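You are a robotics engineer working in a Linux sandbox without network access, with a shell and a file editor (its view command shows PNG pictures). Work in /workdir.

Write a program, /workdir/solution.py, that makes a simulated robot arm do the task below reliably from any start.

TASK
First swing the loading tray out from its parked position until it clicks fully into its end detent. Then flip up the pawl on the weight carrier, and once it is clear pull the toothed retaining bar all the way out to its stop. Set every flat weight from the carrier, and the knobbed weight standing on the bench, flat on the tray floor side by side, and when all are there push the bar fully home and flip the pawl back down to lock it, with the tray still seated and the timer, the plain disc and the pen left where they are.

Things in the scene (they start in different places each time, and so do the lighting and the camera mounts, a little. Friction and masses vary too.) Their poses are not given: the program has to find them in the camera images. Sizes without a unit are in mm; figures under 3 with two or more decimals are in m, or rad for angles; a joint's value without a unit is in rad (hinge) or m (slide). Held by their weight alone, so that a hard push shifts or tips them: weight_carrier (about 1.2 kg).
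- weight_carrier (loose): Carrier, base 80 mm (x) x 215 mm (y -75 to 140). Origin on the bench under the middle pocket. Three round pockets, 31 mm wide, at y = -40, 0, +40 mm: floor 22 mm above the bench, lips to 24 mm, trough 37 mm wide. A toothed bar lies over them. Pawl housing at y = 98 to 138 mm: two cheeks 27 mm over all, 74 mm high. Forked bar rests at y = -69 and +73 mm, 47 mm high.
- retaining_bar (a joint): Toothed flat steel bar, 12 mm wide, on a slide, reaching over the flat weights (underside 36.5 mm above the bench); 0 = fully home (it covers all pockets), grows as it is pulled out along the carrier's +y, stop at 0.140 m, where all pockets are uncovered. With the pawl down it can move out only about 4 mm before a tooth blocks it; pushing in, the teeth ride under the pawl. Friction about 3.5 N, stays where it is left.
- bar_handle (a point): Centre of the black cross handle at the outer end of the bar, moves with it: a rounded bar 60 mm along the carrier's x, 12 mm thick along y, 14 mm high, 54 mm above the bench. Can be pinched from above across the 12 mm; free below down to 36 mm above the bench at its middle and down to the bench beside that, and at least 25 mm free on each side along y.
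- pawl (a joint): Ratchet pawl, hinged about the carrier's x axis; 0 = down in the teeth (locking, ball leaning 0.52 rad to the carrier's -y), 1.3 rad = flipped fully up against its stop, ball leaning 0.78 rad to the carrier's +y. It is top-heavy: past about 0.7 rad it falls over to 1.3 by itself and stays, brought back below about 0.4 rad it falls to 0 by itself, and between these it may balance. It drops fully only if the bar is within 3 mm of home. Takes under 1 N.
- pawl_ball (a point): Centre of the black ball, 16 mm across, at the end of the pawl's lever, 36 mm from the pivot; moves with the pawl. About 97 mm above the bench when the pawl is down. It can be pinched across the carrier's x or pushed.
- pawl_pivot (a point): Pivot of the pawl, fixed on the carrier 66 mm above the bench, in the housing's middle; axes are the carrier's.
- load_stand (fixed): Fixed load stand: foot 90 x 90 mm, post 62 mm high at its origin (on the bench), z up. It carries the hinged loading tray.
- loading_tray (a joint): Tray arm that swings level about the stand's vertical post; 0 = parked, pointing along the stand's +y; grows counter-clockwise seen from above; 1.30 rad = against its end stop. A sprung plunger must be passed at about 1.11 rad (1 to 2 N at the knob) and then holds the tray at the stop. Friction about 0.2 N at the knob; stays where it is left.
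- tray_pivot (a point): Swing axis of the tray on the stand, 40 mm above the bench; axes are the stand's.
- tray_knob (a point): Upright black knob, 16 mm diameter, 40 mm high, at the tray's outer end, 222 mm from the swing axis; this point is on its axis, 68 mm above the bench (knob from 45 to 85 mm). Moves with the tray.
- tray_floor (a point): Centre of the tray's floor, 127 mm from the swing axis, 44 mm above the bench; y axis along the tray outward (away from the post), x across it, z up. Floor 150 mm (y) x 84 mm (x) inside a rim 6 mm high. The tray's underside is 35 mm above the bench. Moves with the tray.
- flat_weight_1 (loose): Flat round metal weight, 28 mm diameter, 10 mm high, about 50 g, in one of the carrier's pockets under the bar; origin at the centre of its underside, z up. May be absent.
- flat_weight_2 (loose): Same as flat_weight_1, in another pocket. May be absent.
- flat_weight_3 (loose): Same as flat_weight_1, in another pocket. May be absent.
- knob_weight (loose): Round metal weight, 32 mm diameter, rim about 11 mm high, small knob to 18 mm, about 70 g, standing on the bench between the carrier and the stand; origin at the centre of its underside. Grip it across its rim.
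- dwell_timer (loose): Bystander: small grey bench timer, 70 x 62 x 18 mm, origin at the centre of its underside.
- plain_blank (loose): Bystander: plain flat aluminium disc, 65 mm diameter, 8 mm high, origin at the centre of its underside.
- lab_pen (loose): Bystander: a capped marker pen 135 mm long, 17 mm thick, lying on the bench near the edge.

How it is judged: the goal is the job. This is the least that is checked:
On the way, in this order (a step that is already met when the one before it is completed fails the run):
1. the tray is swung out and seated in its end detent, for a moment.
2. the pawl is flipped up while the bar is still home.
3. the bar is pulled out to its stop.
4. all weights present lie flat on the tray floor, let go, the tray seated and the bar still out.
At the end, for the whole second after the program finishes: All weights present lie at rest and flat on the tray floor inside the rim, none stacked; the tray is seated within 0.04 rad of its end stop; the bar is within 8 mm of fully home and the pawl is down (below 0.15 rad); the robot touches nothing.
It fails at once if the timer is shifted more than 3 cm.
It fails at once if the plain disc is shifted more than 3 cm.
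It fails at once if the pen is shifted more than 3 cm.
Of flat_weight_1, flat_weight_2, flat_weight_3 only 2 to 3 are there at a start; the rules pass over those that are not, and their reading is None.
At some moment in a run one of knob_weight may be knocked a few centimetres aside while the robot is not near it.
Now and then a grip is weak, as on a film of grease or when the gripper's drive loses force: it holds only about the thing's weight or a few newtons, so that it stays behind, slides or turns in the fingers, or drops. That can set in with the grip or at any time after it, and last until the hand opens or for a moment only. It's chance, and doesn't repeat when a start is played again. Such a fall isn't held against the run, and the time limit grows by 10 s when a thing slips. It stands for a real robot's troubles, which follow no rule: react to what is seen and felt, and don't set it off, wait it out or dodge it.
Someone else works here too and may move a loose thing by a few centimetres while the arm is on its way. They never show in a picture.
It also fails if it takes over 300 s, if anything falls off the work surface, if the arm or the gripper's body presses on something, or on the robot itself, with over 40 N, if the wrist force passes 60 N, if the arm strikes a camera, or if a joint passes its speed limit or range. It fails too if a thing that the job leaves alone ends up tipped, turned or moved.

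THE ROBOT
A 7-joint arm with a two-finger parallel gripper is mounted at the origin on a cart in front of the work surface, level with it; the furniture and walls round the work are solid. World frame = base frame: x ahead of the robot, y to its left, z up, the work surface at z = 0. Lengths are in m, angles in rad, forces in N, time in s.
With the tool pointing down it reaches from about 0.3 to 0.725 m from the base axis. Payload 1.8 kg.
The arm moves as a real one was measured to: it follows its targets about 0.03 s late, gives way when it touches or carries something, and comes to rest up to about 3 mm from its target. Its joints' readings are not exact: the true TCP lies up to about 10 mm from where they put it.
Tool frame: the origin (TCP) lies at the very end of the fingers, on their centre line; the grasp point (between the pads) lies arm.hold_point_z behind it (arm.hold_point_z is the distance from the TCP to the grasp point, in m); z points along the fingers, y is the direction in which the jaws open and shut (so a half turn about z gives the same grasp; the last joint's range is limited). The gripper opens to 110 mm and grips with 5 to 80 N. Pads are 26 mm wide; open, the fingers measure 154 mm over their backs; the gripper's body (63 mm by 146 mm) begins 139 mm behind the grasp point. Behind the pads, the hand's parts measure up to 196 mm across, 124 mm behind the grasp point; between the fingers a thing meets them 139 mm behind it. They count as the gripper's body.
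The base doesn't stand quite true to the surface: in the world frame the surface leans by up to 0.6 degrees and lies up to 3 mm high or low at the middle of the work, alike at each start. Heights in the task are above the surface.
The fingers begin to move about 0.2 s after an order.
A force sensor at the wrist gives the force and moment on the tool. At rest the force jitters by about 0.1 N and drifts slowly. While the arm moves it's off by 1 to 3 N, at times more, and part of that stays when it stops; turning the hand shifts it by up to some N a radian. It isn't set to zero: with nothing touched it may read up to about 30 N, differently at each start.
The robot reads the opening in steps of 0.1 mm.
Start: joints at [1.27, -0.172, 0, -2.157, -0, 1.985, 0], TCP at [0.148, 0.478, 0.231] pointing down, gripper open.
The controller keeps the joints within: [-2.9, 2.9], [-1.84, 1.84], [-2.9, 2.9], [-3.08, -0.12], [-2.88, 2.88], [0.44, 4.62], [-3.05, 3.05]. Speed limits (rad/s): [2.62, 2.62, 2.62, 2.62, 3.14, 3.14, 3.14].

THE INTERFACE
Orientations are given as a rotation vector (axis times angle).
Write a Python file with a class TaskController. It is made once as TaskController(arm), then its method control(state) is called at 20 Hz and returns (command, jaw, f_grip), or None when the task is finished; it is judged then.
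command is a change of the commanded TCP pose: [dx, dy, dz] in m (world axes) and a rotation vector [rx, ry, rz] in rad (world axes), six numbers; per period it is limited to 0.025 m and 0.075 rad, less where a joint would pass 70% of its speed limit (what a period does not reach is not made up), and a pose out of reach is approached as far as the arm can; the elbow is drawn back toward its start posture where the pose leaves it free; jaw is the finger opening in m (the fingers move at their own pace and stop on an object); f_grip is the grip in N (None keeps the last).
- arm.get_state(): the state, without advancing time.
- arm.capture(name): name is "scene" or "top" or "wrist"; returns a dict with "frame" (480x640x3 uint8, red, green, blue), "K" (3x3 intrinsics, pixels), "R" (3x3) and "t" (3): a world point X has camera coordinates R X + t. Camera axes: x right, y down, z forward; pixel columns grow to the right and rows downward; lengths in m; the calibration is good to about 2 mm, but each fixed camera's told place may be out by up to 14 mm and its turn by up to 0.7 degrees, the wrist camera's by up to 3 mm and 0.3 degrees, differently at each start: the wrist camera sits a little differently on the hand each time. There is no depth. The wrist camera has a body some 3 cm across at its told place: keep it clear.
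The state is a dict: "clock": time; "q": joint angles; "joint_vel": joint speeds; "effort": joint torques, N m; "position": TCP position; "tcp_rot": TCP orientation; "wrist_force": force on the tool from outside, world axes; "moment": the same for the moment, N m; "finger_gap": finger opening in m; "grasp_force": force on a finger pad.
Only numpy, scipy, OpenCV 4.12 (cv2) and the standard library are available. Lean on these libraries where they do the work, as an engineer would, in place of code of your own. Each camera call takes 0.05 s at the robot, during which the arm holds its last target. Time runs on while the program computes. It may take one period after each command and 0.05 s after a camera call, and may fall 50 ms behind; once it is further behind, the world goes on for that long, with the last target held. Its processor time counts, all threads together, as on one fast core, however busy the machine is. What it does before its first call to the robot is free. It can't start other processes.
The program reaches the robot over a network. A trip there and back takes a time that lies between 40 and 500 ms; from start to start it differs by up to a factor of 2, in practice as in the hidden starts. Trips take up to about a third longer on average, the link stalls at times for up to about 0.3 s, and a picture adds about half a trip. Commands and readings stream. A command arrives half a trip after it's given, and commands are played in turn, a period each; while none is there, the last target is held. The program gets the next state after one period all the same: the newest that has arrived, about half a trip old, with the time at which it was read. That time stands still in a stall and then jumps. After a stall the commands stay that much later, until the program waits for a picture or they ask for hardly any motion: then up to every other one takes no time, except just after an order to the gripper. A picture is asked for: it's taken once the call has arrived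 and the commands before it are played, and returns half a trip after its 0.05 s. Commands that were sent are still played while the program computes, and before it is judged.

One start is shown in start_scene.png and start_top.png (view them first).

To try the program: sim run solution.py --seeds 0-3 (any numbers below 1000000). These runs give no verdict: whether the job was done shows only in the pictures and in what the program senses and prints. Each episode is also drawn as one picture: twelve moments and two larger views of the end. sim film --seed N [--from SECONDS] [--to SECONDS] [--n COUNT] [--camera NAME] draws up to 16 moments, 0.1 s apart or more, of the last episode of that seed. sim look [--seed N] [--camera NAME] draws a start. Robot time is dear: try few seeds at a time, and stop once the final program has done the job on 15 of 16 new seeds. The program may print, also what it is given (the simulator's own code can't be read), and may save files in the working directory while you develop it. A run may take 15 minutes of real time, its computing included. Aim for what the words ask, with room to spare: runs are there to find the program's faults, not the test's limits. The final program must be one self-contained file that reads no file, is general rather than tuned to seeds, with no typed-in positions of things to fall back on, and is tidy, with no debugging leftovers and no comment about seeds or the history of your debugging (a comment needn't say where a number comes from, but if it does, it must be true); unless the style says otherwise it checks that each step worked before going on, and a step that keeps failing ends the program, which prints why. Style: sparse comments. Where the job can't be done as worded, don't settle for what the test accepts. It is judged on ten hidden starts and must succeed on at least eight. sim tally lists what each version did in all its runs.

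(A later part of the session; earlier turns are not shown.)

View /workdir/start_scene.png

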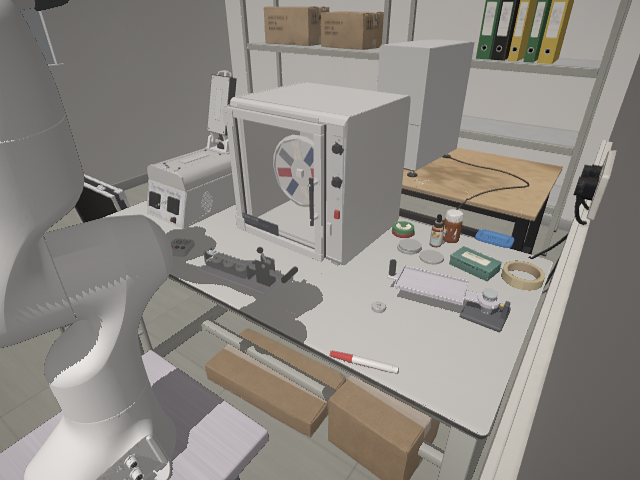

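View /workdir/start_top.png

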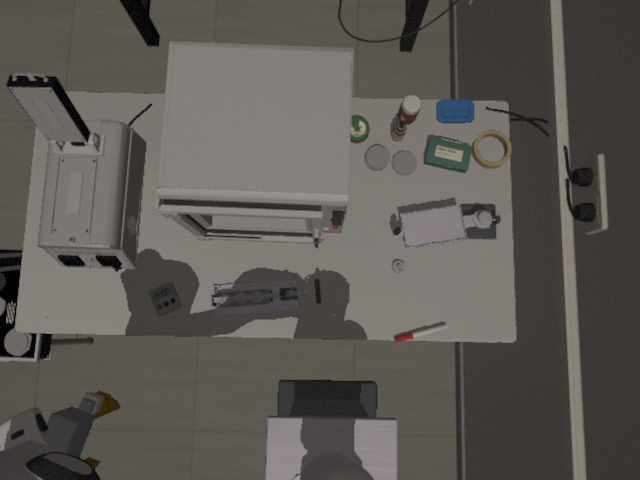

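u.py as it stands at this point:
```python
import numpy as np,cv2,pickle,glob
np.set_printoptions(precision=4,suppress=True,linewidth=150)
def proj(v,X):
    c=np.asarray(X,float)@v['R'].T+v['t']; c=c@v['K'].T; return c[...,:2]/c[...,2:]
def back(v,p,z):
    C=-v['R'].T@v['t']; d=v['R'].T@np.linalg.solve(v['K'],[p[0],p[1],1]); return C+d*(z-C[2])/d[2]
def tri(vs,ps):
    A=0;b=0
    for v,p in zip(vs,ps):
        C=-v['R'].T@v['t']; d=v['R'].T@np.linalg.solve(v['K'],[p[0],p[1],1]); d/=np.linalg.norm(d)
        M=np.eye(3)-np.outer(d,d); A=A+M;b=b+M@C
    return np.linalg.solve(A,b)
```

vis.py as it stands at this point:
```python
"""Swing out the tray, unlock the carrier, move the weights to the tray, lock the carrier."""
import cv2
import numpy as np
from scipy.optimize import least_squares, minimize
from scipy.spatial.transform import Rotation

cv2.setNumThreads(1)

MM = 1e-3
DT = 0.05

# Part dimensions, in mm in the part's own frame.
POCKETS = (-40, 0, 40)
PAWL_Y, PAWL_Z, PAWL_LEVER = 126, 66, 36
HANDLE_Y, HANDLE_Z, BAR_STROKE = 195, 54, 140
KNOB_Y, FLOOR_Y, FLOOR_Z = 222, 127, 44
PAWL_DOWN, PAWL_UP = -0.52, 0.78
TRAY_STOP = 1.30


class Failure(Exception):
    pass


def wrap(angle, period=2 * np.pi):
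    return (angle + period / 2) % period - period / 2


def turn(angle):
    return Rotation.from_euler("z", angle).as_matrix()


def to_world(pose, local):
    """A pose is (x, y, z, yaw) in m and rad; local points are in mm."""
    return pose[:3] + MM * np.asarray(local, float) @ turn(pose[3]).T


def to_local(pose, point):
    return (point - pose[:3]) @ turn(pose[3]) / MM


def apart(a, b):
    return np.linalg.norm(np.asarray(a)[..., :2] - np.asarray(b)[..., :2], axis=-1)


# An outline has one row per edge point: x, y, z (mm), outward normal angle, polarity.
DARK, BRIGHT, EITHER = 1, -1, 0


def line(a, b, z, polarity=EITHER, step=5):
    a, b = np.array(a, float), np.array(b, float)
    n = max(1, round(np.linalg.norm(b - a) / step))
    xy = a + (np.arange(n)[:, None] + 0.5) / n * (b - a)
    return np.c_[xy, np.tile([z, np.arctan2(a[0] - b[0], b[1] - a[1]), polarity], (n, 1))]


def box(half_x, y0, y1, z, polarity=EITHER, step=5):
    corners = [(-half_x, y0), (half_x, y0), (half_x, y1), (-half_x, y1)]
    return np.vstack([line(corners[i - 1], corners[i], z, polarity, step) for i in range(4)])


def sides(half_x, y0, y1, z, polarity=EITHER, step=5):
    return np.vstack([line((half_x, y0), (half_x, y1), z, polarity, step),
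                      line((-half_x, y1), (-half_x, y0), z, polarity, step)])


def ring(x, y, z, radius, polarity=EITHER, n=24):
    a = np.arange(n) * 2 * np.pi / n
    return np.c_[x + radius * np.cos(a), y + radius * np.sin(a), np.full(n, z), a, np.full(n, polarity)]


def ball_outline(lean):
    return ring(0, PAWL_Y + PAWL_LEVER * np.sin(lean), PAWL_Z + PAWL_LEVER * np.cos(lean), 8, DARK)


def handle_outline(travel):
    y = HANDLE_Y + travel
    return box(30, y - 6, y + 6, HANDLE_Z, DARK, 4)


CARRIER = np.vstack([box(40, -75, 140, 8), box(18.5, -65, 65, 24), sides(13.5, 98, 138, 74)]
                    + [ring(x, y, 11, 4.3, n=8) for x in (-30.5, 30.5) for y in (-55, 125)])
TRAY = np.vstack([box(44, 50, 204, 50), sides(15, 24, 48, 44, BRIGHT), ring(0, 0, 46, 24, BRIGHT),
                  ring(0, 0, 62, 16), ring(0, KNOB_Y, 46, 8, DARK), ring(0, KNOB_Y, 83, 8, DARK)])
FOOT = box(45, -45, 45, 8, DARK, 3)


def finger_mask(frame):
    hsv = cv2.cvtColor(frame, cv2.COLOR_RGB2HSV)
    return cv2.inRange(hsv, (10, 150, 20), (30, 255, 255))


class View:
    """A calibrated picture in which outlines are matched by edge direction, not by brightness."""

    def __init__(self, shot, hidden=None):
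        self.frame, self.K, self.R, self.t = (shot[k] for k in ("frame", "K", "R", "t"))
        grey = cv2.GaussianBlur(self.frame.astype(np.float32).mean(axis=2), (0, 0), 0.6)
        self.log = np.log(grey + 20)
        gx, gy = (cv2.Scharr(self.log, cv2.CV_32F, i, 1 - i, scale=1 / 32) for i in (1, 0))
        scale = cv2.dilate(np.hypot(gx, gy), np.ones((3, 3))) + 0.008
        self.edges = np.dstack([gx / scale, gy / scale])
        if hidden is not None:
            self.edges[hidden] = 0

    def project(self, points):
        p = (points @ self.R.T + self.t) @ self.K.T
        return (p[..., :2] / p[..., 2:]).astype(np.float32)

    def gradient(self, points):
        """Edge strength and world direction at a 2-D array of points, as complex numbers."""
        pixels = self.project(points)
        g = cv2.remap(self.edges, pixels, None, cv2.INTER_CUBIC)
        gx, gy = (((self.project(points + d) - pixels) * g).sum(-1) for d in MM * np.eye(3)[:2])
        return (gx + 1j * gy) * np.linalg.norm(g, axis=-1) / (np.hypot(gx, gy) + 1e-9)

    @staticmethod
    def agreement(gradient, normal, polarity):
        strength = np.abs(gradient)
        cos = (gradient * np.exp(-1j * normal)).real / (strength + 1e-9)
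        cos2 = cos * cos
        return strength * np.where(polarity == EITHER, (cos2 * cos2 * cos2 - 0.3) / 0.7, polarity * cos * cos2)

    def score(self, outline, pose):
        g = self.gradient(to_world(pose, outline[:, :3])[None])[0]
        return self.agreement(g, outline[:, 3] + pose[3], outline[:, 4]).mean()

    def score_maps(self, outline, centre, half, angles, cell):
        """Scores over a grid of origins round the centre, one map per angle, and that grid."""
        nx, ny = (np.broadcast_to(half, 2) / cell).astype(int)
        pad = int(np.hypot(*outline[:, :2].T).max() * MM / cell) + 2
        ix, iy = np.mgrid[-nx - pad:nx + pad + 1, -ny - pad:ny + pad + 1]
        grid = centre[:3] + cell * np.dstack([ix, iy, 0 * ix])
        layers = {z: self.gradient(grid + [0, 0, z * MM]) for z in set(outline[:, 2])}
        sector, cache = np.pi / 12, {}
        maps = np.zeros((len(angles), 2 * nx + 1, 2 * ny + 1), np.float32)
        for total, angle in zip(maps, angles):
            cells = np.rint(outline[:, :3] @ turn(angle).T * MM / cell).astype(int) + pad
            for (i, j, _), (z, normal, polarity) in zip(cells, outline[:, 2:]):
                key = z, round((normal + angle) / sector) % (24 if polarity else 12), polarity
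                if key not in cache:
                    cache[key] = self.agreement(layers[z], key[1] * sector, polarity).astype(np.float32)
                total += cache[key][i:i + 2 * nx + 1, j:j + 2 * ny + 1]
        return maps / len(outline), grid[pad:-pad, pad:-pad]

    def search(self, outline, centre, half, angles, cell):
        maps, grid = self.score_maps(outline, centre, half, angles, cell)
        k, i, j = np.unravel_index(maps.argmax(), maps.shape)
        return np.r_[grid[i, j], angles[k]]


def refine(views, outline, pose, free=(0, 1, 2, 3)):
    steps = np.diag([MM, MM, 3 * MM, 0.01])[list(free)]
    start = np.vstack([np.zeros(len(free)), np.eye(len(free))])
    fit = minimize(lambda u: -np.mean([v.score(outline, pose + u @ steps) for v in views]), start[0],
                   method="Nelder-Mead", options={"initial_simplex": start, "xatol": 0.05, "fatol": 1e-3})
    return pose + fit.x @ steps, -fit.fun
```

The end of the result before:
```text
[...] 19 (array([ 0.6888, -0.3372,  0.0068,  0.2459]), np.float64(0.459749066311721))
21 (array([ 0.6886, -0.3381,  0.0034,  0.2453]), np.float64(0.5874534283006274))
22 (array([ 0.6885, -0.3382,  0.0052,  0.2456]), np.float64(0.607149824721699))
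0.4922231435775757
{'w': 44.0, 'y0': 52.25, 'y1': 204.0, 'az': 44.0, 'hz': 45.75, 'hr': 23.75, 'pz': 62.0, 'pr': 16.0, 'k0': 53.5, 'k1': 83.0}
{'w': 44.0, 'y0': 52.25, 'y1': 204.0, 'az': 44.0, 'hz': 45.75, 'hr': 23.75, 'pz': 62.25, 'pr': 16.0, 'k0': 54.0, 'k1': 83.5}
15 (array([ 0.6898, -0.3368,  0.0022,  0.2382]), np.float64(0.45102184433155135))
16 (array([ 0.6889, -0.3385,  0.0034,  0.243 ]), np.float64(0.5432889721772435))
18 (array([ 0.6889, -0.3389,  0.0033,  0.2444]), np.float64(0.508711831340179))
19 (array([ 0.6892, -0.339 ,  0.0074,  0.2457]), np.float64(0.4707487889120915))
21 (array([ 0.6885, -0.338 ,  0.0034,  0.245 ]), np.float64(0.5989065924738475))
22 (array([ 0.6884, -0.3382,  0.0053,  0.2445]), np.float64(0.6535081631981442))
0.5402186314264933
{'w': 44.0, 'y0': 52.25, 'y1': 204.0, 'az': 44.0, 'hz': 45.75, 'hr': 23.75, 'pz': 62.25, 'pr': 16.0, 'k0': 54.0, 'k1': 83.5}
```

```bash
cd /workdir; cat > b.py <<'E'
from u import *
from vis import *
P,L=pickle.load(open('d/p1.pkl','rb'))
g=P[7]['frame'].astype(float).mean(2)
def edge(c,a):
    d=np.abs(np.diff(c));d=np.maximum(d-.3*d.max(),0);return a+.5+(d*np.arange(len(d))).sum()/d.sum()
print([round(edge(g[430:444,x:x+10].mean(1),430),2) for x in range(15,630,40)])
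for i in range(5):
    f=P[i]['frame']; m=finger_mask(f)>0
    print(P[i]['st']['finger_gap'],[(np.nonzero(m[r,:339])[0].max(),339+np.nonzero(m[r,339:])[0].min()) for r in(262,270,280,290)], 240+np.nonzero(m[240:,200:339].any(1))[0].min(),240+np.nonzero(m[240:,339:450].any(1))[0].min())
for v in P:
    if v['name']=='wrist': v['t']=v['t']+[.0014,.0019,0]
M=np.vstack([box(40,-75,140,6),box(18.5,-66,66,24),sides(13.5,98,138,74),ring(0,112,97.2,8,DARK),box(30,189,201,54,DARK,4)]+[ring(x,y,10,4.8,n=8) for x in(-31,31) for y in(-56,125)])
A=[]
for i in (4,6,7,14):
    m=cv2.resize(P[i]['frame'][...,::-1],None,fx=2,fy=2,interpolation=cv2.INTER_CUBIC)
    for p in proj(P[i],to_world(np.array([.431,.245,.003,3.142]),M[:,:3])): cv2.circle(m,tuple(np.rint(p*2+.5).astype(int).tolist()),1,(0,0,255),-1)
    A.append(m[:840,100:1100])
cv2.imwrite('m.png',np.vstack([np.hstack(A[:2]),np.hstack(A[2:])]))
E
python3 b.py
```

View /workdir/m.png

```text
[np.float64(437.61), np.float64(436.75), np.float64(437.09), np.float64(436.74), np.float64(436.5), np.float64(436.08), np.float64(436.32), np.float64(434.58), np.float64(434.07), np.float64(433.58), np.float64(432.81), np.float64(432.33), np.float64(434.77), np.float64(435.0), np.float64(434.73), np.float64(434.79)]
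0.10998000000000001 [(np.int64(245), np.int64(432)), (np.int64(245), np.int64(431)), (np.int64(246), np.int64(431)), (np.int64(246), np.int64(429))] 258 257
0.050055 [(np.int64(295), np.int64(381)), (np.int64(295), np.int64(381)), (np.int64(296), np.int64(381)), (np.int64(296), np.int64(380))] 258 258
0.028059000000000004 [(np.int64(314), np.int64(363)), (np.int64(314), np.int64(363)), (np.int64(315), np.int64(362)), (np.int64(315), np.int64(362))] 258 258
0.00042300000000000004 [(np.int64(338), np.int64(339)), (np.int64(338), np.int64(339)), (np.int64(338), np.int64(339)), (np.int64(338), np.int64(339))] 258 258
0.079947 [(np.int64(271), np.int64(406)), (np.int64(271), np.int64(406)), (np.int64(271), np.int64(405)), (np.int64(271), np.int64(405))] 257 257
```

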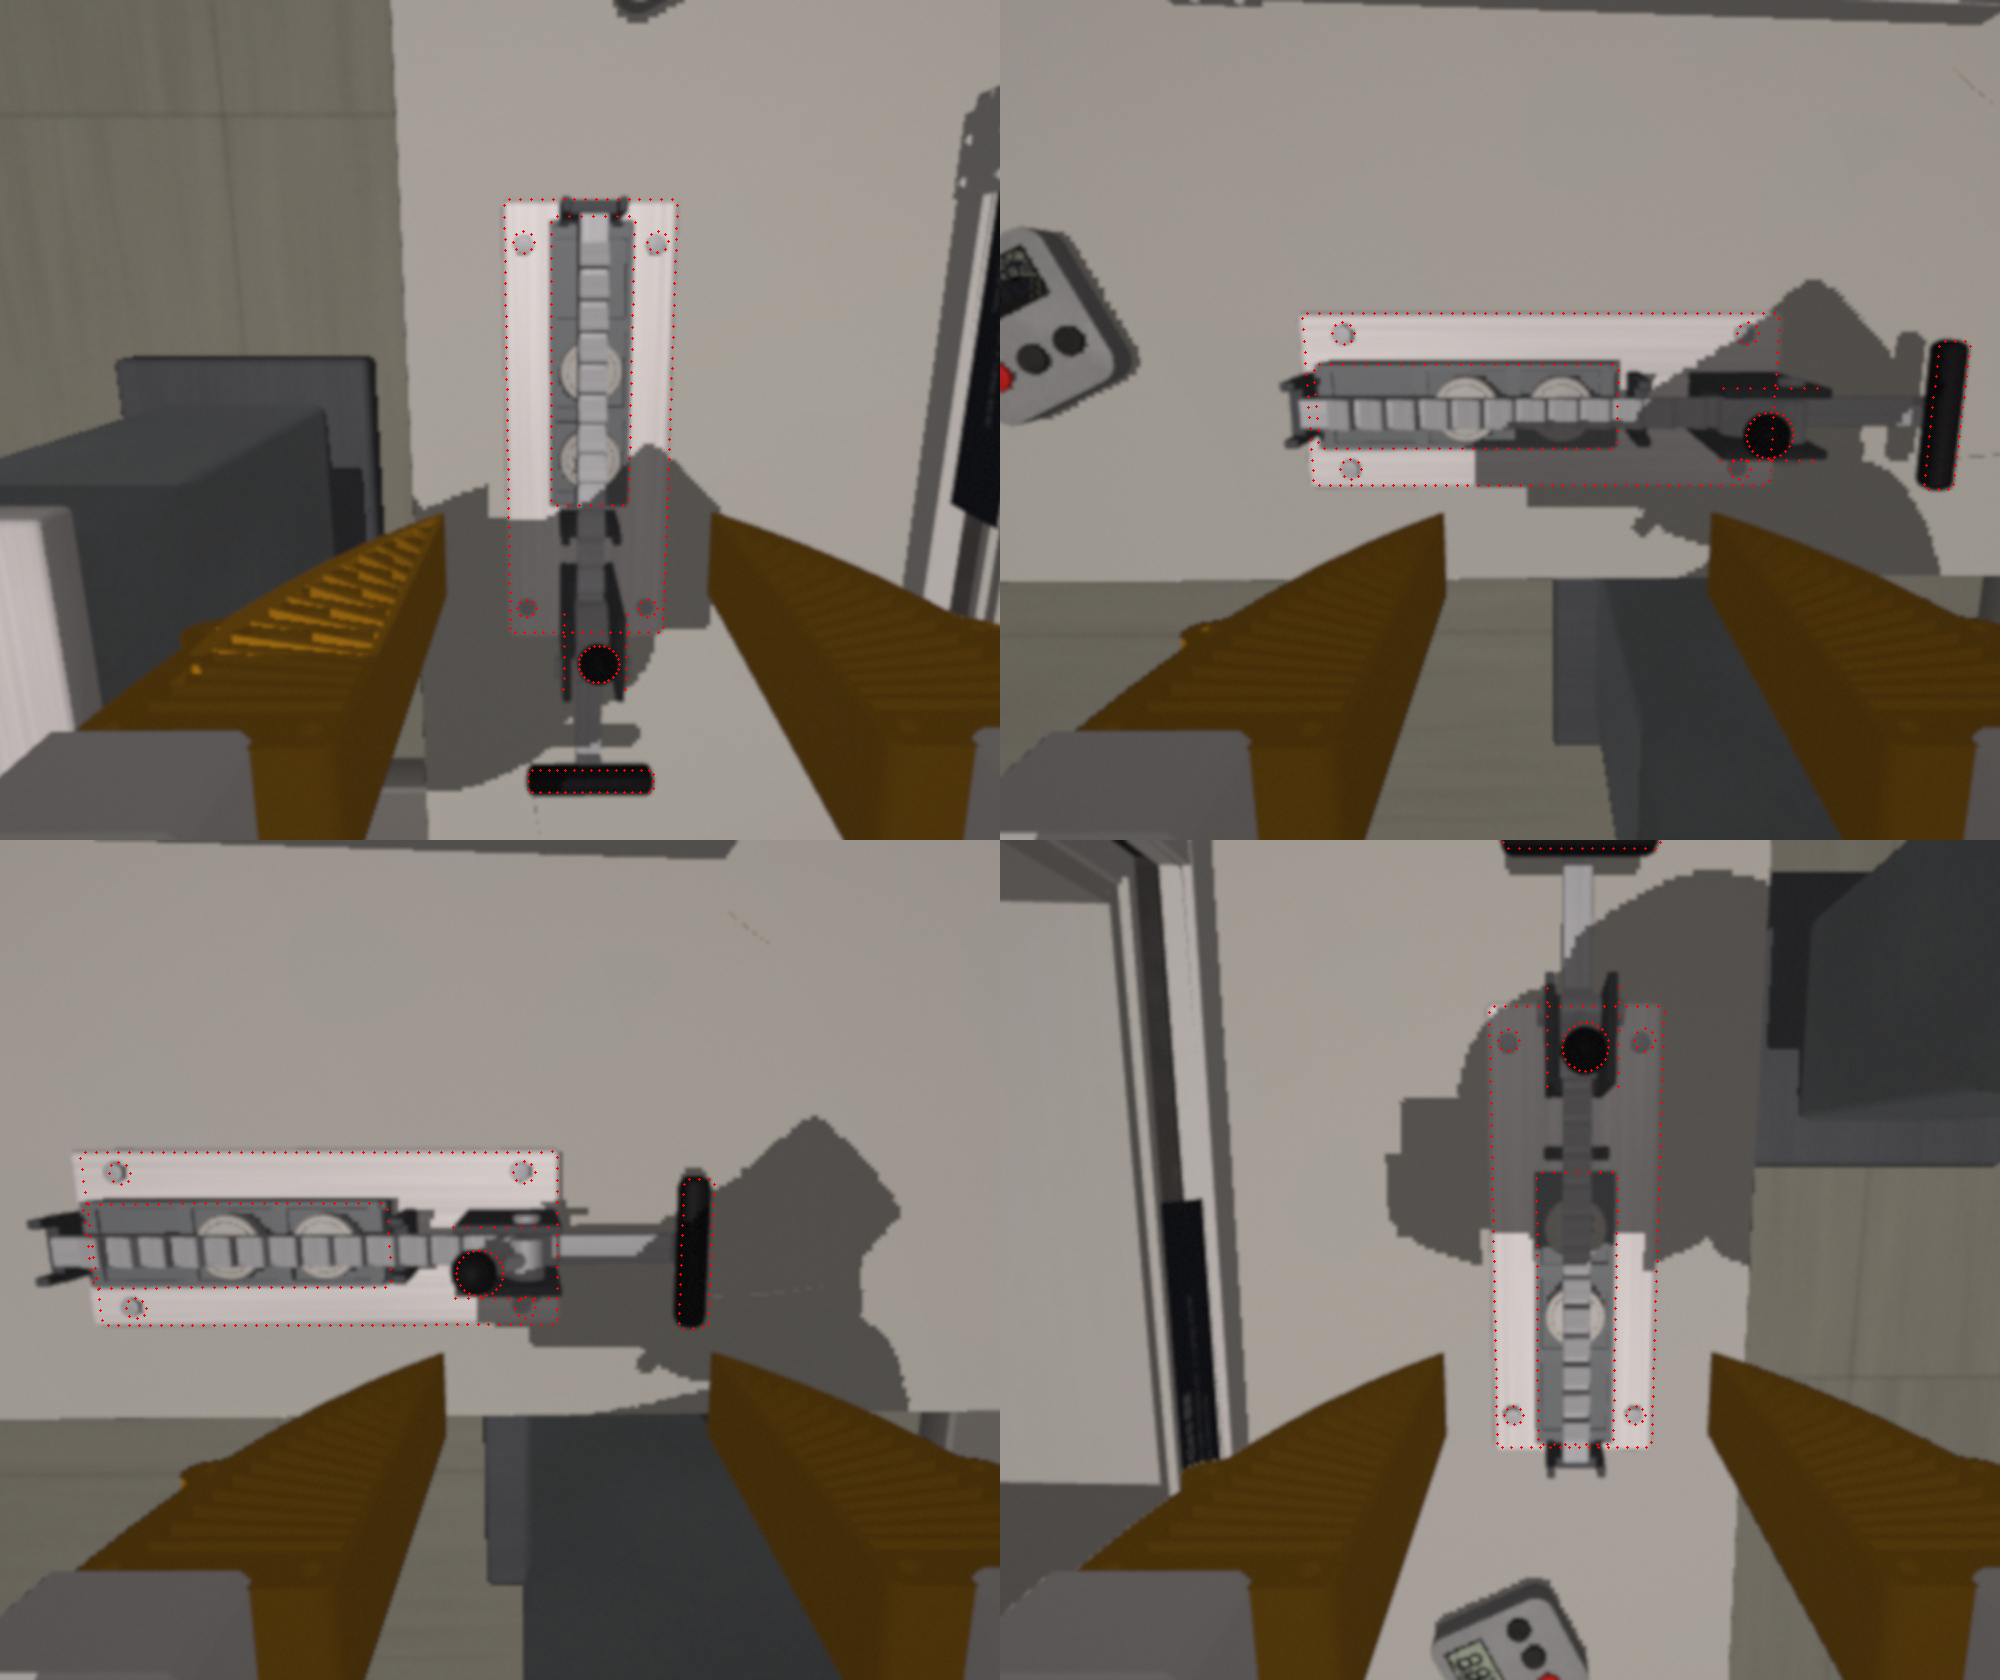

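```bash
cd /workdir; python3 - <<'E'
s=open('vis.py').read()
s=s.replace("import least_squares, minimize","import minimize").replace("= 126, 66, 36","= 129, 66, 36")
s=s.replace("box(40, -75, 140, 8), box(18.5, -65, 65, 24)","box(40, -75, 140, 6), box(18.5, -66, 66, 24)").replace("ring(x, y, 11, 4.3, n=8) for x in (-30.5, 30.5) for y in (-55, 125)","ring(x, y, 9, 4.7, n=8) for x in (-31, 31) for y in (-56, 125)")
s=s.replace("box(44, 50, 204, 50), sides(15, 24, 48, 44, BRIGHT)","box(44, 50, 204, 50), sides(15, 24, 48, 46, BRIGHT)")
s=s.replace("TRAY_STOP = 1.30\n",'''TRAY_STOP = 1.30

# Radius, height of the rim and of the top, and how far below the top the fingertips grip (mm).
Kind = namedtuple("Kind", "radius rim top depth")
FLAT, KNOBBED = Kind(14, 10, 10, 6.5), Kind(16, 11, 18, 15)
Weight = namedtuple("Weight", "kind base score")

TRAVEL_Z = 135
TRIES = 3
''').replace("import cv2\n","from collections import namedtuple\n\nimport cv2\n",1)
s=s.replace('''class Failure(Exception):
    pass
''','''class Failure(Exception):
    """A step went wrong and may be tried again."""


class GiveUp(Exception):
    """A step keeps going wrong."""
''')
s+='''

def find_weights(view, centre, half, kinds=(FLAT, KNOBBED), polarity=EITHER, least=0.42):
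    """Weights lying flat at the centre's height, best first."""
    found = []
    for kind in kinds:
        outline = ring(0, 0, kind.rim, kind.radius, polarity, 48)
        (scores,), grid = view.score_maps(outline, centre, half, [0], MM)
        peaks = (scores == cv2.dilate(scores, np.ones((15, 15)))) & (scores > least - 0.1)
        for point in grid[peaks]:
            pose, score = refine(view, outline, np.r_[point, 0], (0, 1))
            found.append(Weight(kind, pose[:3], score))
    kept = []
    for weight in sorted(found, key=lambda w: -w.score):
        if weight.score > least and all(apart(weight.base, w.base) > 22 * MM for w in kept):
            kept.append(weight)
    return kept


def fingertip_shift(shot, state):
    """The camera translation that makes the fingertips project where they are seen."""
    view, half = View(shot), state["finger_gap"] / 2
    corners = state["position"] + Rotation.from_rotvec(state["tcp_rot"]).apply(
        [[0.0125, -half, 0], [0.0125, half, 0]])
    mask = cv2.morphologyEx(finger_mask(view.frame), cv2.MORPH_OPEN, np.ones((3, 3)))
    _, labels, stats, _ = cv2.connectedComponentsWithStats(mask)
    rows, cols = np.nonzero((mask > 0) & (stats[labels, cv2.CC_STAT_AREA] > 3000))
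    errors = []
    for (u, v), inward in zip(view.project(corners), (1, -1)):
        near = (abs(cols - u) < 20) & (abs(rows - v) < 30)
        if not near.any():
            raise Failure("the fingertips are not in the wrist picture")
        top = rows[near].min()
        edge = inward * (inward * cols[near & (rows < top + 12)]).max()
        errors.append([edge - u, top - 1 - v])
    depth = (view.R @ state["position"] + view.t)[2]
    return np.r_[np.mean(errors, axis=0) * depth / view.K[0, 0], 0]


class Robot:
    """Motion and sensing with the tool pointing down. The generators yield a command a period."""

    def __init__(self, arm, state):
        self.arm, self.state, self.fresh = arm, state, True
        self.target = np.array(state["position"])
        self.rotation = Rotation.from_rotvec(state["tcp_rot"])
        self.yaw = np.arctan2(*self.rotation.as_matrix()[1::-1, 0])
        self.jaw, self.grip = 0.11, 30.0
        self.camera_shift = np.zeros(3)

    def update(self, state):
        self.fresh, self.state = state["clock"] > self.state["clock"], state

    def force(self):
        """In tool axes, in which the sensor's offset is steadiest."""
        return Rotation.from_rotvec(self.state["tcp_rot"]).inv().apply(self.state["wrist_force"])

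    def command(self, position, yaw):
        rotation = Rotation.from_euler("xz", [np.pi, yaw])
        change = np.r_[position - self.target, (rotation * self.rotation.inv()).as_rotvec()]
        self.target, self.rotation, self.yaw = position, rotation, yaw
        return change

    def pause(self, seconds):
        while seconds > DT / 2:
            yield np.zeros(6)
            seconds -= DT * self.fresh

    def rest(self):
        yield from self.pause(0.2)
        for _ in range(30):
            if np.abs(self.state["joint_vel"]).max() < 0.01:
                return
            yield from self.pause(DT)

    def trim(self):
        """Take out the tracking error; only for use when nothing is touched."""
        yield from self.rest()
        for _ in range(3):
            error = self.target - self.state["position"]
            if np.abs(error).max() < 0.5 * MM:
                return
            yield np.r_[error.clip(-5 * MM, 5 * MM), 0, 0, 0]
            yield from self.rest()

    def tare(self):
        yield from self.rest()
        readings = []
        for _ in range(3):
            yield from self.pause(DT)
            readings.append(self.force())
        return np.mean(readings, axis=0)

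    def follow(self, path, seconds, until=None, smooth=True):
        """Run along path(0..1) -> (position, yaw); True if until() cut the motion short."""
        steps = max(2, int(np.ceil(seconds * (1.5 if smooth else 1) / DT)))
        zero = self.force()
        for u in np.arange(1, steps + 1) / steps:
            yield self.command(*path(u * u * (3 - 2 * u) if smooth else u))
            while not smooth and not self.fresh:
                yield np.zeros(6)
            if until and until():
                return True
            if np.linalg.norm(self.force() - zero) > 22:
                raise Failure("the hand ran into something")
        return False

    def move(self, goal, yaw=None, speed=0.3, until=None, smooth=True):
        start, yaw0 = self.target, self.yaw
        swing = 0 if yaw is None else wrap(yaw) - yaw0
        length = np.linalg.norm(goal - start)
        seconds = max(length / speed, abs(swing) / 1.2, 1.4 * np.sqrt(length))
        return (yield from self.follow(lambda u: (start + u * (goal - start), yaw0 + u * swing),
                                       seconds, until, smooth))

    def rise(self, z, until=None):
        if z < self.target[2] + MM:
            return False
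        return (yield from self.move(np.r_[self.target[:2], z], until=until))

    def lower(self, z, speed=0.04, limit=4.0):
        """Go down until something is felt. Returns the height of the contact, or None."""
        zero = yield from self.tare()
        if (yield from self.move(np.r_[self.target[:2], z], None, speed,
                                 lambda: zero[2] - self.force()[2] > limit, smooth=False)):
            contact = self.state["position"][2]
            yield self.command(np.r_[self.target[:2], contact], self.yaw)
            return contact
        return None

    def set_jaw(self, opening):
        self.jaw = opening * MM
        yield from self.pause(0.45)
        for _ in range(30):
            before = self.state["finger_gap"]
            yield from self.pause(2 * DT)
            if abs(self.state["finger_gap"] - before) < 0.3 * MM:
                break
        return self.state["finger_gap"] / MM

    def look(self):
        yield from self.rest()
        shot = self.arm.capture("wrist")
        fingers = cv2.morphologyEx(finger_mask(shot["frame"]), cv2.MORPH_OPEN, np.ones((3, 3)))
        return View(dict(shot, t=shot["t"] + self.camera_shift), cv2.dilate(fingers, np.ones((7, 7))) > 0)


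class TaskController:
    def __init__(self, arm):
        self.arm, self.robot = arm, None
        self.job = self.run()
        self.carrier = self.tray = self.stand_yaw = None
        self.pawl, self.bar = PAWL_DOWN, 0.0
        self.in_pockets, self.on_tray = [], []
        self.lost_at = None

    def control(self, state):
        self.robot = self.robot or Robot(self.arm, state)
        self.robot.update(state)
        try:
            return next(self.job), self.robot.jaw, self.robot.grip
        except GiveUp as reason:
            print(f"Stopped: {reason}")
        except StopIteration:
            print("Done: tray seated, all weights on it, bar home, pawl down")
        return None

    def run(self):
        yield from self.attempt(self.survey)
        yield from self.attempt(self.seat_tray)
        yield from self.attempt(self.flip_pawl, PAWL_UP)
        yield from self.attempt(self.slide_bar, BAR_STROKE)
        yield from self.load_tray()
        yield from self.attempt(self.slide_bar, 0)
        yield from self.attempt(self.flip_pawl, PAWL_DOWN)

    def attempt(self, step, *args):
        for _ in range(TRIES):
            try:
                return (yield from step(*args))
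            except Failure as failure:
                reason = f"{step.__name__}: {failure}"
                print(f"{self.robot.state['clock']:.0f} s, {reason}")
                yield from self.back_off()
        raise GiveUp(f"{reason} ({TRIES} tries)")

    def back_off(self):
        robot = self.robot
        yield robot.command(robot.target + (robot.state["position"] - robot.target).clip(-0.014, 0.014), robot.yaw)
        yield from robot.rest()
        try:
            yield from robot.rise(TRAVEL_Z * MM)
        except Failure as failure:
            raise GiveUp(f"{failure} while backing off") from None

    def travel(self, goal, yaw, jaw=None, until=None):
        """Up, across above the pawl and the knob, and down; True if until() cut it short."""
        robot = self.robot
        height = max(goal[2], self.bench_z(goal) + TRAVEL_Z * MM)
        far = apart(goal, robot.target) > 15 * MM
        if (yield from robot.rise(height - 12 * MM if far else goal[2], until)):
            return True
        if jaw is not None:
            robot.jaw = jaw * MM
        if far and (yield from robot.move(np.r_[goal[:2], height], yaw, until=until)):
            return True
        cut = yield from robot.move(goal, yaw, until=until)
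        if jaw is not None and abs(robot.state["finger_gap"] - robot.jaw) > 2 * MM:
            yield from robot.set_jaw(jaw)
        return cut

    def bench_z(self, point):
        return np.average([self.carrier[2], self.tray[2]],
                          weights=[apart(point, self.tray), apart(point, self.carrier)])

    def survey(self):
        yield from self.robot.set_jaw(110)
        self.robot.camera_shift = fingertip_shift(self.arm.capture("wrist"), self.robot.state)
        view = View(self.arm.capture("top"))
        poses = []
        locked = np.vstack([CARRIER, ball_outline(PAWL_DOWN), handle_outline(0)])
        for name, outline in (("carrier", locked), ("tray", TRAY)):
            pose = view.search(outline, np.array([0.55, 0, 0]), (0.28, 0.55), np.arange(0, 2 * np.pi, 0.03), 2.5 * MM)
            pose, score = refine(view, outline, pose, (0, 1, 3))
            if score < 0.2:
                raise Failure(f"the {name} is not in the top picture")
            poses.append(pose)
        self.carrier, self.tray = poses

    def inspect_tray(self):
        """Updates the tray's pose and load, and returns its angle on the stand."""
        first = self.stand_yaw is None
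        if first or wrap(self.tray[3] - self.stand_yaw) < TRAY_STOP / 2:
            yield from self.travel(to_world(self.tray, (-80, 100, TRAVEL_Z)), self.tray[3], 110)
        else:
            yield from self.travel(to_world(self.tray, (0, 135, 125)), self.tray[3] - np.pi / 2, 110)
        view = yield from self.robot.look()
        tray, score = locate(view, TRAY, self.tray, 0.04 if first else 0.012, 0.08)
        if score < 0.35:
            tray, score = locate(view, TRAY, self.tray, 0.04, TRAY_STOP)
        if score < 0.3:
            raise Failure("the tray is not in the wrist picture")
        self.tray = tray
        if first:
            foot = view.search(FOOT, tray, 3 * MM, tray[3] + np.arange(-0.9, 0.3, 0.02), MM)
            foot, score = refine(view, FOOT, foot, (0, 1, 3))
            if score < 0.3:
                raise Failure("the stand's foot is not in the wrist picture")
            self.stand_yaw = foot[3]
        seen = find_weights(view, to_world(tray, (0, FLOOR_Y, FLOOR_Z)), 0.08)
        self.on_tray = [w for w in seen if (abs(to_local(tray, w.base)[:2] - (0, FLOOR_Y))
                                            < np.array([44, 77]) - w.kind.radius).all()]
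        return wrap(tray[3] - self.stand_yaw)

    def seat_tray(self):
        robot = self.robot
        yield from self.inspect_tray()
        yield from self.travel(to_world(self.tray, (0, KNOB_Y, 110)), self.tray[3] - np.pi / 2, 45)
        view = yield from robot.look()
        knob, score = locate(view, KNOB, np.r_[to_world(self.tray, (0, KNOB_Y, 0)), 0], 0.012, 0, (0, 1))
        if score < 0.25:
            raise Failure("the tray's knob is not under the hand")
        yield from self.straddle(knob[:3] + (0, 0, 64 * MM), 30, 19)

        def arc(start, end):
            def path(u):
                yaw = start + u * (end - start)
                return to_world(np.r_[self.tray[:3], yaw], (0, KNOB_Y, 64)) + offset, yaw - np.pi / 2
            return path

        offset = robot.target - to_world(self.tray, (0, KNOB_Y, 64))
        start = wrap(self.tray[3])
        stop = start + wrap(self.stand_yaw + TRAY_STOP - start)
        near = max(start, stop - 0.06)
        yield from robot.follow(arc(start, near), (near - start) / 0.5)
        zero = yield from robot.tare()
        yield from robot.follow(arc(near, stop + 0.06), 2.0, lambda: robot.force()[1] * -1 + zero[1] > 4, False)
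        yield from robot.set_jaw(45)
        angle = yield from self.inspect_tray()
        if abs(angle - TRAY_STOP) > 0.035:
            raise Failure(f"the tray stands at {angle:.2f} rad")

    def straddle(self, point, above, gap):
        """Bring the open fingers down on either side of a part, then narrow them to gap."""
        yield from self.robot.move(point + (0, 0, above * MM))
        yield from self.robot.trim()
        if (yield from self.robot.lower(point[2])) is not None:
            raise Failure("a finger landed on something")
        if gap:
            yield from self.robot.set_jaw(gap)

    def locate_carrier(self, view):
        pose, score = locate(view, CARRIER, self.carrier, 0.05, 0.1)
        if score < 0.35:
            pose, score = locate(view, CARRIER, self.carrier, 0.08, 0.6)
        if score < 0.25:
            raise Failure("the carrier is not in the wrist picture")
        return pose

    def inspect_lock(self):
        """Updates the carrier's pose, the pawl's lean and the bar's travel."""
        yield from self.travel(to_world(self.carrier, (40, 90 + 0.4 * self.bar, TRAVEL_Z)),
                               self.carrier[3] - np.pi, 110)
        view = yield from self.robot.look()
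        pose = self.locate_carrier(view)
        for _ in range(2):
            ball, lean = max((view.score(ball_outline(a), pose), a) for a in np.arange(-0.7, 0.96, 0.02))
            handle, bar = max((view.score(handle_outline(d), pose), d) for d in np.arange(-8, 149, 0.5))
            pose, _ = refine(view, np.vstack([CARRIER, ball_outline(lean), handle_outline(bar)]), pose)
        self.carrier = pose
        if min(ball, handle) < 0.25:
            raise Failure("the pawl's ball or the bar's handle is not in the wrist picture")
        self.pawl, self.bar = lean, bar

    def flip_pawl(self, lean):
        """Push the ball over its balance with the inside of one finger."""
        robot, opening, way = self.robot, 56, np.sign(lean)
        yield from self.inspect_lock()
        if self.bar > (6 if lean == PAWL_UP else 3):
            yield from self.slide_bar(0)
        lead = way * (opening / 2 - 8)
        start = PAWL_Y + PAWL_LEVER * np.sin(self.pawl) - way * 9 + lead
        end = PAWL_Y + PAWL_LEVER * np.sin(lean) - way * 5 + lead
        robot.jaw = opening * MM
        yield from robot.move(to_world(self.carrier, (0, start, 125)), self.carrier[3] - np.pi)
        yield from self.straddle(to_world(self.carrier, (0, start, 86)), 25, None)
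        zero = yield from robot.tare()
        yield from robot.move(to_world(self.carrier, (0, end, 86)), None, 0.035,
                              lambda: way * (zero - robot.force())[1] > 4, smooth=False)
        yield from robot.rest()
        yield from self.inspect_lock()
        if way * (lean - self.pawl) > (0.25 if lean == PAWL_UP else 0.12):
            raise Failure(f"the pawl stands at {self.pawl - PAWL_DOWN:.2f} rad")

    def slide_bar(self, goal):
        """Take the handle along between the fingers, with some play, until the stop is felt."""
        robot, way = self.robot, 1 if goal else -1
        yield from self.inspect_lock()
        if goal and self.pawl < PAWL_UP - 0.25:
            yield from self.flip_pawl(PAWL_UP)

        def handle(travel, z=49):
            return to_world(self.carrier, (0, HANDLE_Y + travel, z))

        robot.jaw = 30 * MM
        yield from robot.move(handle(self.bar, 125), self.carrier[3] - np.pi)
        yield from self.straddle(handle(self.bar), 22, 15)
        zero = yield from robot.tare()
        if way * (goal - self.bar) > 8:
            yield from robot.move(handle(goal - way * 8), None, 0.08, lambda: way * (zero - robot.force())[1] > 10)
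        drag = []

        def at_stop():
            drag.append(way * (zero - robot.force())[1])
            return drag[-1] > 9 or len(drag) > 8 and drag[-1] > max(np.median(drag), 3) + 2

        yield from robot.move(handle(goal + way * 8), None, 0.008, at_stop, smooth=False)
        yield from robot.set_jaw(28)
        yield from self.inspect_lock()
        if way * (goal - self.bar) > 3:
            raise Failure(f"the bar stands {self.bar:.0f} mm out")

    def inspect_pockets(self):
        yield from self.travel(to_world(self.carrier, (0, -20, 100)), self.carrier[3] + np.pi / 2, 80)
        view = yield from self.robot.look()
        self.carrier = self.locate_carrier(view)
        self.in_pockets = [weight for y in POCKETS for weight in
                           find_weights(view, to_world(self.carrier, (0, y, 22)), 0.016, [FLAT], BRIGHT)[:1]]

    def count_weights(self):
        yield from self.inspect_pockets()
        if len(self.in_pockets) < 2:
            raise Failure(f"only {len(self.in_pockets)} flat weights are seen in the carrier")
        return len(self.in_pockets) + 1

    def load_tray(self):
        total = yield from self.attempt(self.count_weights)
        for _ in range(total + 2):
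            yield from self.attempt(self.move_weight)
            if len(self.on_tray) >= total:
                return
        raise GiveUp(f"only {len(self.on_tray)} of {total} weights are seen on the tray")

    def move_weight(self):
        before = len(self.on_tray)
        if self.in_pockets and apart(self.robot.target, self.carrier) > 0.03:
            yield from self.inspect_pockets()
        if self.in_pockets:
            weight, yaw = self.in_pockets.pop(), self.carrier[3] + np.pi / 2
        else:
            weight, yaw = (yield from self.search_bench()), -np.pi / 2
        weight = yield from self.pick(weight, yaw)
        yield from self.place(weight.kind)
        if (yield from self.inspect_tray()) < TRAY_STOP - 0.035:
            yield from self.seat_tray()
        if len(self.on_tray) <= before:
            raise Failure("the weight is not seen flat on the tray")

    def search_bench(self):
        spot = (to_world(self.carrier, (0, HANDLE_Y + BAR_STROKE, 0)) + self.tray[:3]) / 2
        yield from self.travel(spot + (-0.02, 0.07, TRAVEL_Z * MM), -np.pi / 2, 110)
        view = yield from self.robot.look()
        for weight in find_weights(view, spot, 0.2):
            if abs(to_local(self.tray, weight.base)[0]) > 60:
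                return weight
        raise Failure("no weight is seen on the bench")

    def aim(self, weight, half):
        view = yield from self.robot.look()
        seen = find_weights(view, weight.base, half, [weight.kind], least=0.35)
        if not seen:
            raise Failure("the weight is no longer under the hand")
        return min(seen, key=lambda w: apart(w.base, weight.base))

    def pick(self, weight, yaw):
        robot, kind = self.robot, weight.kind

        def over(height):
            return weight.base + (0, 0, (kind.top + height) * MM)

        robot.jaw = 60 * MM
        yield from robot.move(np.r_[weight.base[:2], robot.target[2]], yaw)
        yield from robot.move(over(30))
        weight = yield from self.aim(weight, 0.018)
        robot.jaw = 0.0
        yield from robot.move(over(11))
        yield from robot.set_jaw(0)
        top = yield from robot.lower(over(-12)[2], 0.012, 2.0)
        if top is None:
            raise Failure("the weight's top is not felt")
        weight = weight._replace(base=np.r_[weight.base[:2], top - kind.top * MM])
        yield from robot.move(over(5))
        yield from robot.set_jaw(2 * kind.radius + 16)
        weight = yield from self.aim(weight, 0.008)
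        yield from robot.move(over(3))
        yield from robot.trim()
        floor = yield from robot.lower(over(-kind.depth)[2], 0.02, 3.0)
        if floor is not None:
            yield from robot.move(np.r_[robot.target[:2], floor + MM])
        gap = yield from robot.set_jaw(0)
        if abs(gap - 2 * kind.radius) > 5:
            yield from robot.set_jaw(2 * kind.radius + 16)
            raise Failure(f"the fingers shut to {gap:.0f} mm")
        return weight

    def free_spot(self):
        """The first clear place of a zigzag along the tray, or else the clearest place."""
        taken = np.array([to_local(self.tray, w.base) for w in self.on_tray]).reshape(-1, 3)

        def room(spot):
            return apart(taken, spot).min(initial=np.inf)

        zigzag = [(x, FLOOR_Y + y) for x, y in ((-13, -49), (13, -16), (-13, 16), (13, 49))]
        anywhere = [(x, FLOOR_Y + y) for x in (-16, 0, 16) for y in range(-52, 53, 4)]
        return next((spot for spot in zigzag if room(spot) > 37), max(anywhere, key=room))

    def place(self, kind):
        robot = self.robot

        def dropped():
            return robot.state["finger_gap"] < (2 * kind.radius - 8) * MM

        down = to_world(self.tray, (*self.free_spot(), FLOOR_Z + kind.top - kind.depth))
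        if (yield from self.travel(down + (0, 0, 12 * MM), self.tray[3] - np.pi / 2, until=dropped)):
            self.lost_at = np.array(robot.state["position"])
            raise Failure("the weight slipped out of the fingers")
        yield from robot.trim()
        yield from robot.lower(down[2] - 10 * MM, 0.012, 2.5)
        yield from robot.set_jaw(2 * kind.radius + 8)
        yield from robot.rise(down[2] + 25 * MM)
'''
s=s.replace('''def refine(views,''','def refine(view,').replace("-np.mean([v.score(outline, pose + u @ steps) for v in views])","-view.score(outline, pose + u @ steps)")
s=s.replace('''

def find_weights''','''

def locate(view, outline, guess, half, swing, free=(0, 1, 2, 3)):
    """The best pose within half (m) and swing (rad) of the guess, and its score."""
    angles = guess[3] + np.arange(-swing, swing + 0.01, 0.02)
    heights = (-6 * MM, 0, 6 * MM) if 2 in free else (0,)
    starts = [view.search(outline, guess + (0, 0, dz, 0), half, angles, 1.5 * MM) for dz in heights]
    return max((refine(view, outline, pose, free) for pose in starts), key=lambda fit: fit[1])


def find_weights''',1)
s=s.replace("TRAY = np","KNOB = np.vstack([ring(0, 0, z, 8, DARK) for z in (46, 83)])\nTRAY = np").replace("ring(0, KNOB_Y, 46, 8, DARK), ring(0, KNOB_Y, 83, 8, DARK)","KNOB + (0, KNOB_Y, 0, 0, 0)")
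s=s.replace("robot.force()[1] * -1 + zero[1] > 4","(zero - robot.force())[1] > 4")
open('solution.py','w').write(s)
E
cat > dbg_tail.py <<'E'


import pickle as _pk, time as _tm
np.set_printoptions(precision=4,suppress=True,linewidth=170)
_T=TaskController; _P=[]; _L=[]; _O=[]; _S={}
def _say(*a): _O.append('%6.1f [%d] '%(_S['c'].robot.state['clock'],len(_P)-1)+' '.join(map(str,a)))
class _Arm:
    def __init__(s,a): s.a=a
    def capture(s,n):
        v=s.a.capture(n); r=_S['c'].robot; _P.append(dict(v,name=n,st=r.state,shift=r.camera_shift,calls=[])); return v
_loc=locate
def locate(v,o,*a,**k):
    r=_loc(v,o,*a,**k); _say('locate',len(o),r[0],'%.2f'%r[1]); return r
_fw=find_weights
def find_weights(v,*a,**k):
    r=_fw(v,*a,**k); _P[-1]['calls'].append((a[0],a[1],[(tuple(w.kind),w.base,w.score) for w in r])); _say('weights',*['r%d %s %.2f;'%(w.kind.radius,w.base,w.score) for w in r]); return r
def _wrap(cls,n,f):
    g=getattr(cls,n)
    def h(s,*a,**k):
        r=yield from g(s,*a,**k); _say(n,f(s,r)); return r
    h.__name__=n; setattr(cls,n,h)
_wrap(Robot,'lower',lambda s,r:(r and round(float(r),4),s.state['position']))
_wrap(_T,'survey',lambda s,r:(s.carrier,s.tray,s.robot.camera_shift))
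_wrap(_T,'inspect_tray',lambda s,r:('%.3f'%(wrap(s.tray[3]-s.stand_yaw)),[to_local(s.tray,w.base)[:2].round(1).tolist() for w in s.on_tray]))
_wrap(_T,'inspect_lock',lambda s,r:'pawl %.2f bar %.1f'%(s.pawl+.52,s.bar))
_wrap(_T,'pick',lambda s,r:(s.robot.state['finger_gap'],s.robot.state['position']))
class TaskController(_T):
    def __init__(s,arm): super().__init__(_Arm(arm)); _S['c']=s
    def control(s,st):
        try: r=super().control(st)
        except Exception:
            import traceback; print(traceback.format_exc()); r=None
        _L.append(np.r_[st['clock'],st['position'],s.robot.target,s.robot.force(),st['finger_gap'],st['grasp_force'],s.robot.jaw])
        if r is None or st['clock']>295 and not _S.get('d'):
            _S['d']=1; n='r%04d'%(abs(_P[0]['t']).sum()*1e7%1e4); print('log',n)
            _pk.dump((_P,np.array(_L)),open('d/%s.pkl'%n,'wb')); open('d/%s.txt'%n,'w').write('\n'.join(_O)+'\n')
        return r
E
cat solution.py dbg_tail.py > dbg.py; time sim run dbg.py --seeds 0; cat $(ls -t d/r*.txt|head -1)
```

```text
seed 0: ran (70.43 s, 7.67 s of it while the program computed)
  peaks (forces smoothed over 0.04 s; joint_speed as a share of its limit): {'wrist_N': 7.83, 'joint_speed': 0.43}; upsets: ['knob_weight knocked at 46.7 s']
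  printed:
    50 s, slide_bar: a finger landed on something
    59 s, slide_bar: a finger landed on something
    68 s, slide_bar: a finger landed on something
    Stopped: slide_bar: a finger landed on something (3 tries)
    log r6929
seed 0 drawn, picture: /workdir/pics/film_3_0.png
1 run
   0.5 [1] survey (array([0.4363, 0.2432, 0.    , 3.1342]), array([ 0.6857, -0.3408,  0.    ,  0.2386]), array([0.0007, 0.0017, 0.    ]))
  11.3 [2] locate 204 [ 0.6882 -0.3377  0.0075  0.243 ] 0.64
  11.3 [2] weights
  11.3 [2] inspect_tray ('0.191', [])
  16.0 [3] locate 48 [ 0.6344 -0.1232  0.0075  0.    ] 0.43
  19.7 [3] lower (None, array([ 0.6319, -0.1255,  0.0855]))
  28.0 [4] locate 204 [ 0.6878 -0.3377  0.0039  0.3483] 0.17
  28.0 [4] locate 204 [ 0.6882 -0.3383  0.0038  1.3576] 0.56
  28.0 [4] weights
  28.0 [4] inspect_tray ('1.306', [])
  33.7 [5] locate 232 [ 0.4306  0.2468 -0.0012  3.1444] 0.61
  33.7 [5] inspect_lock pawl 0.08 bar 2.5
  39.2 [5] lower (None, array([0.43  , 0.1215, 0.0887]))
  42.4 [6] locate 232 [0.4308 0.2455 0.0005 3.1437] 0.64
  42.4 [6] inspect_lock pawl 1.42 bar 0.5
  44.0 [7] locate 232 [ 0.4305  0.2455 -0.0005  3.1448] 0.59
  44.0 [7] inspect_lock pawl 1.42 bar 0.5
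  49.8 [7] lower (0.0697, array([0.4312, 0.0486, 0.0682]))
  53.1 [8] locate 232 [0.4309 0.2461 0.0007 3.1438] 0.64
  53.1 [8] inspect_lock pawl 1.44 bar 1.0
  58.6 [8] lower (0.07, array([0.4304, 0.0492, 0.0684]))
  62.0 [9] locate 232 [0.4309 0.2462 0.0005 3.1469] 0.64
  62.0 [9] inspect_lock pawl 1.40 bar 0.5
  67.8 [9] lower (0.0676, array([0.4324, 0.0484, 0.0655]))

real	1m3.230s
user	0m0.030s
sys	0m0.006s
```

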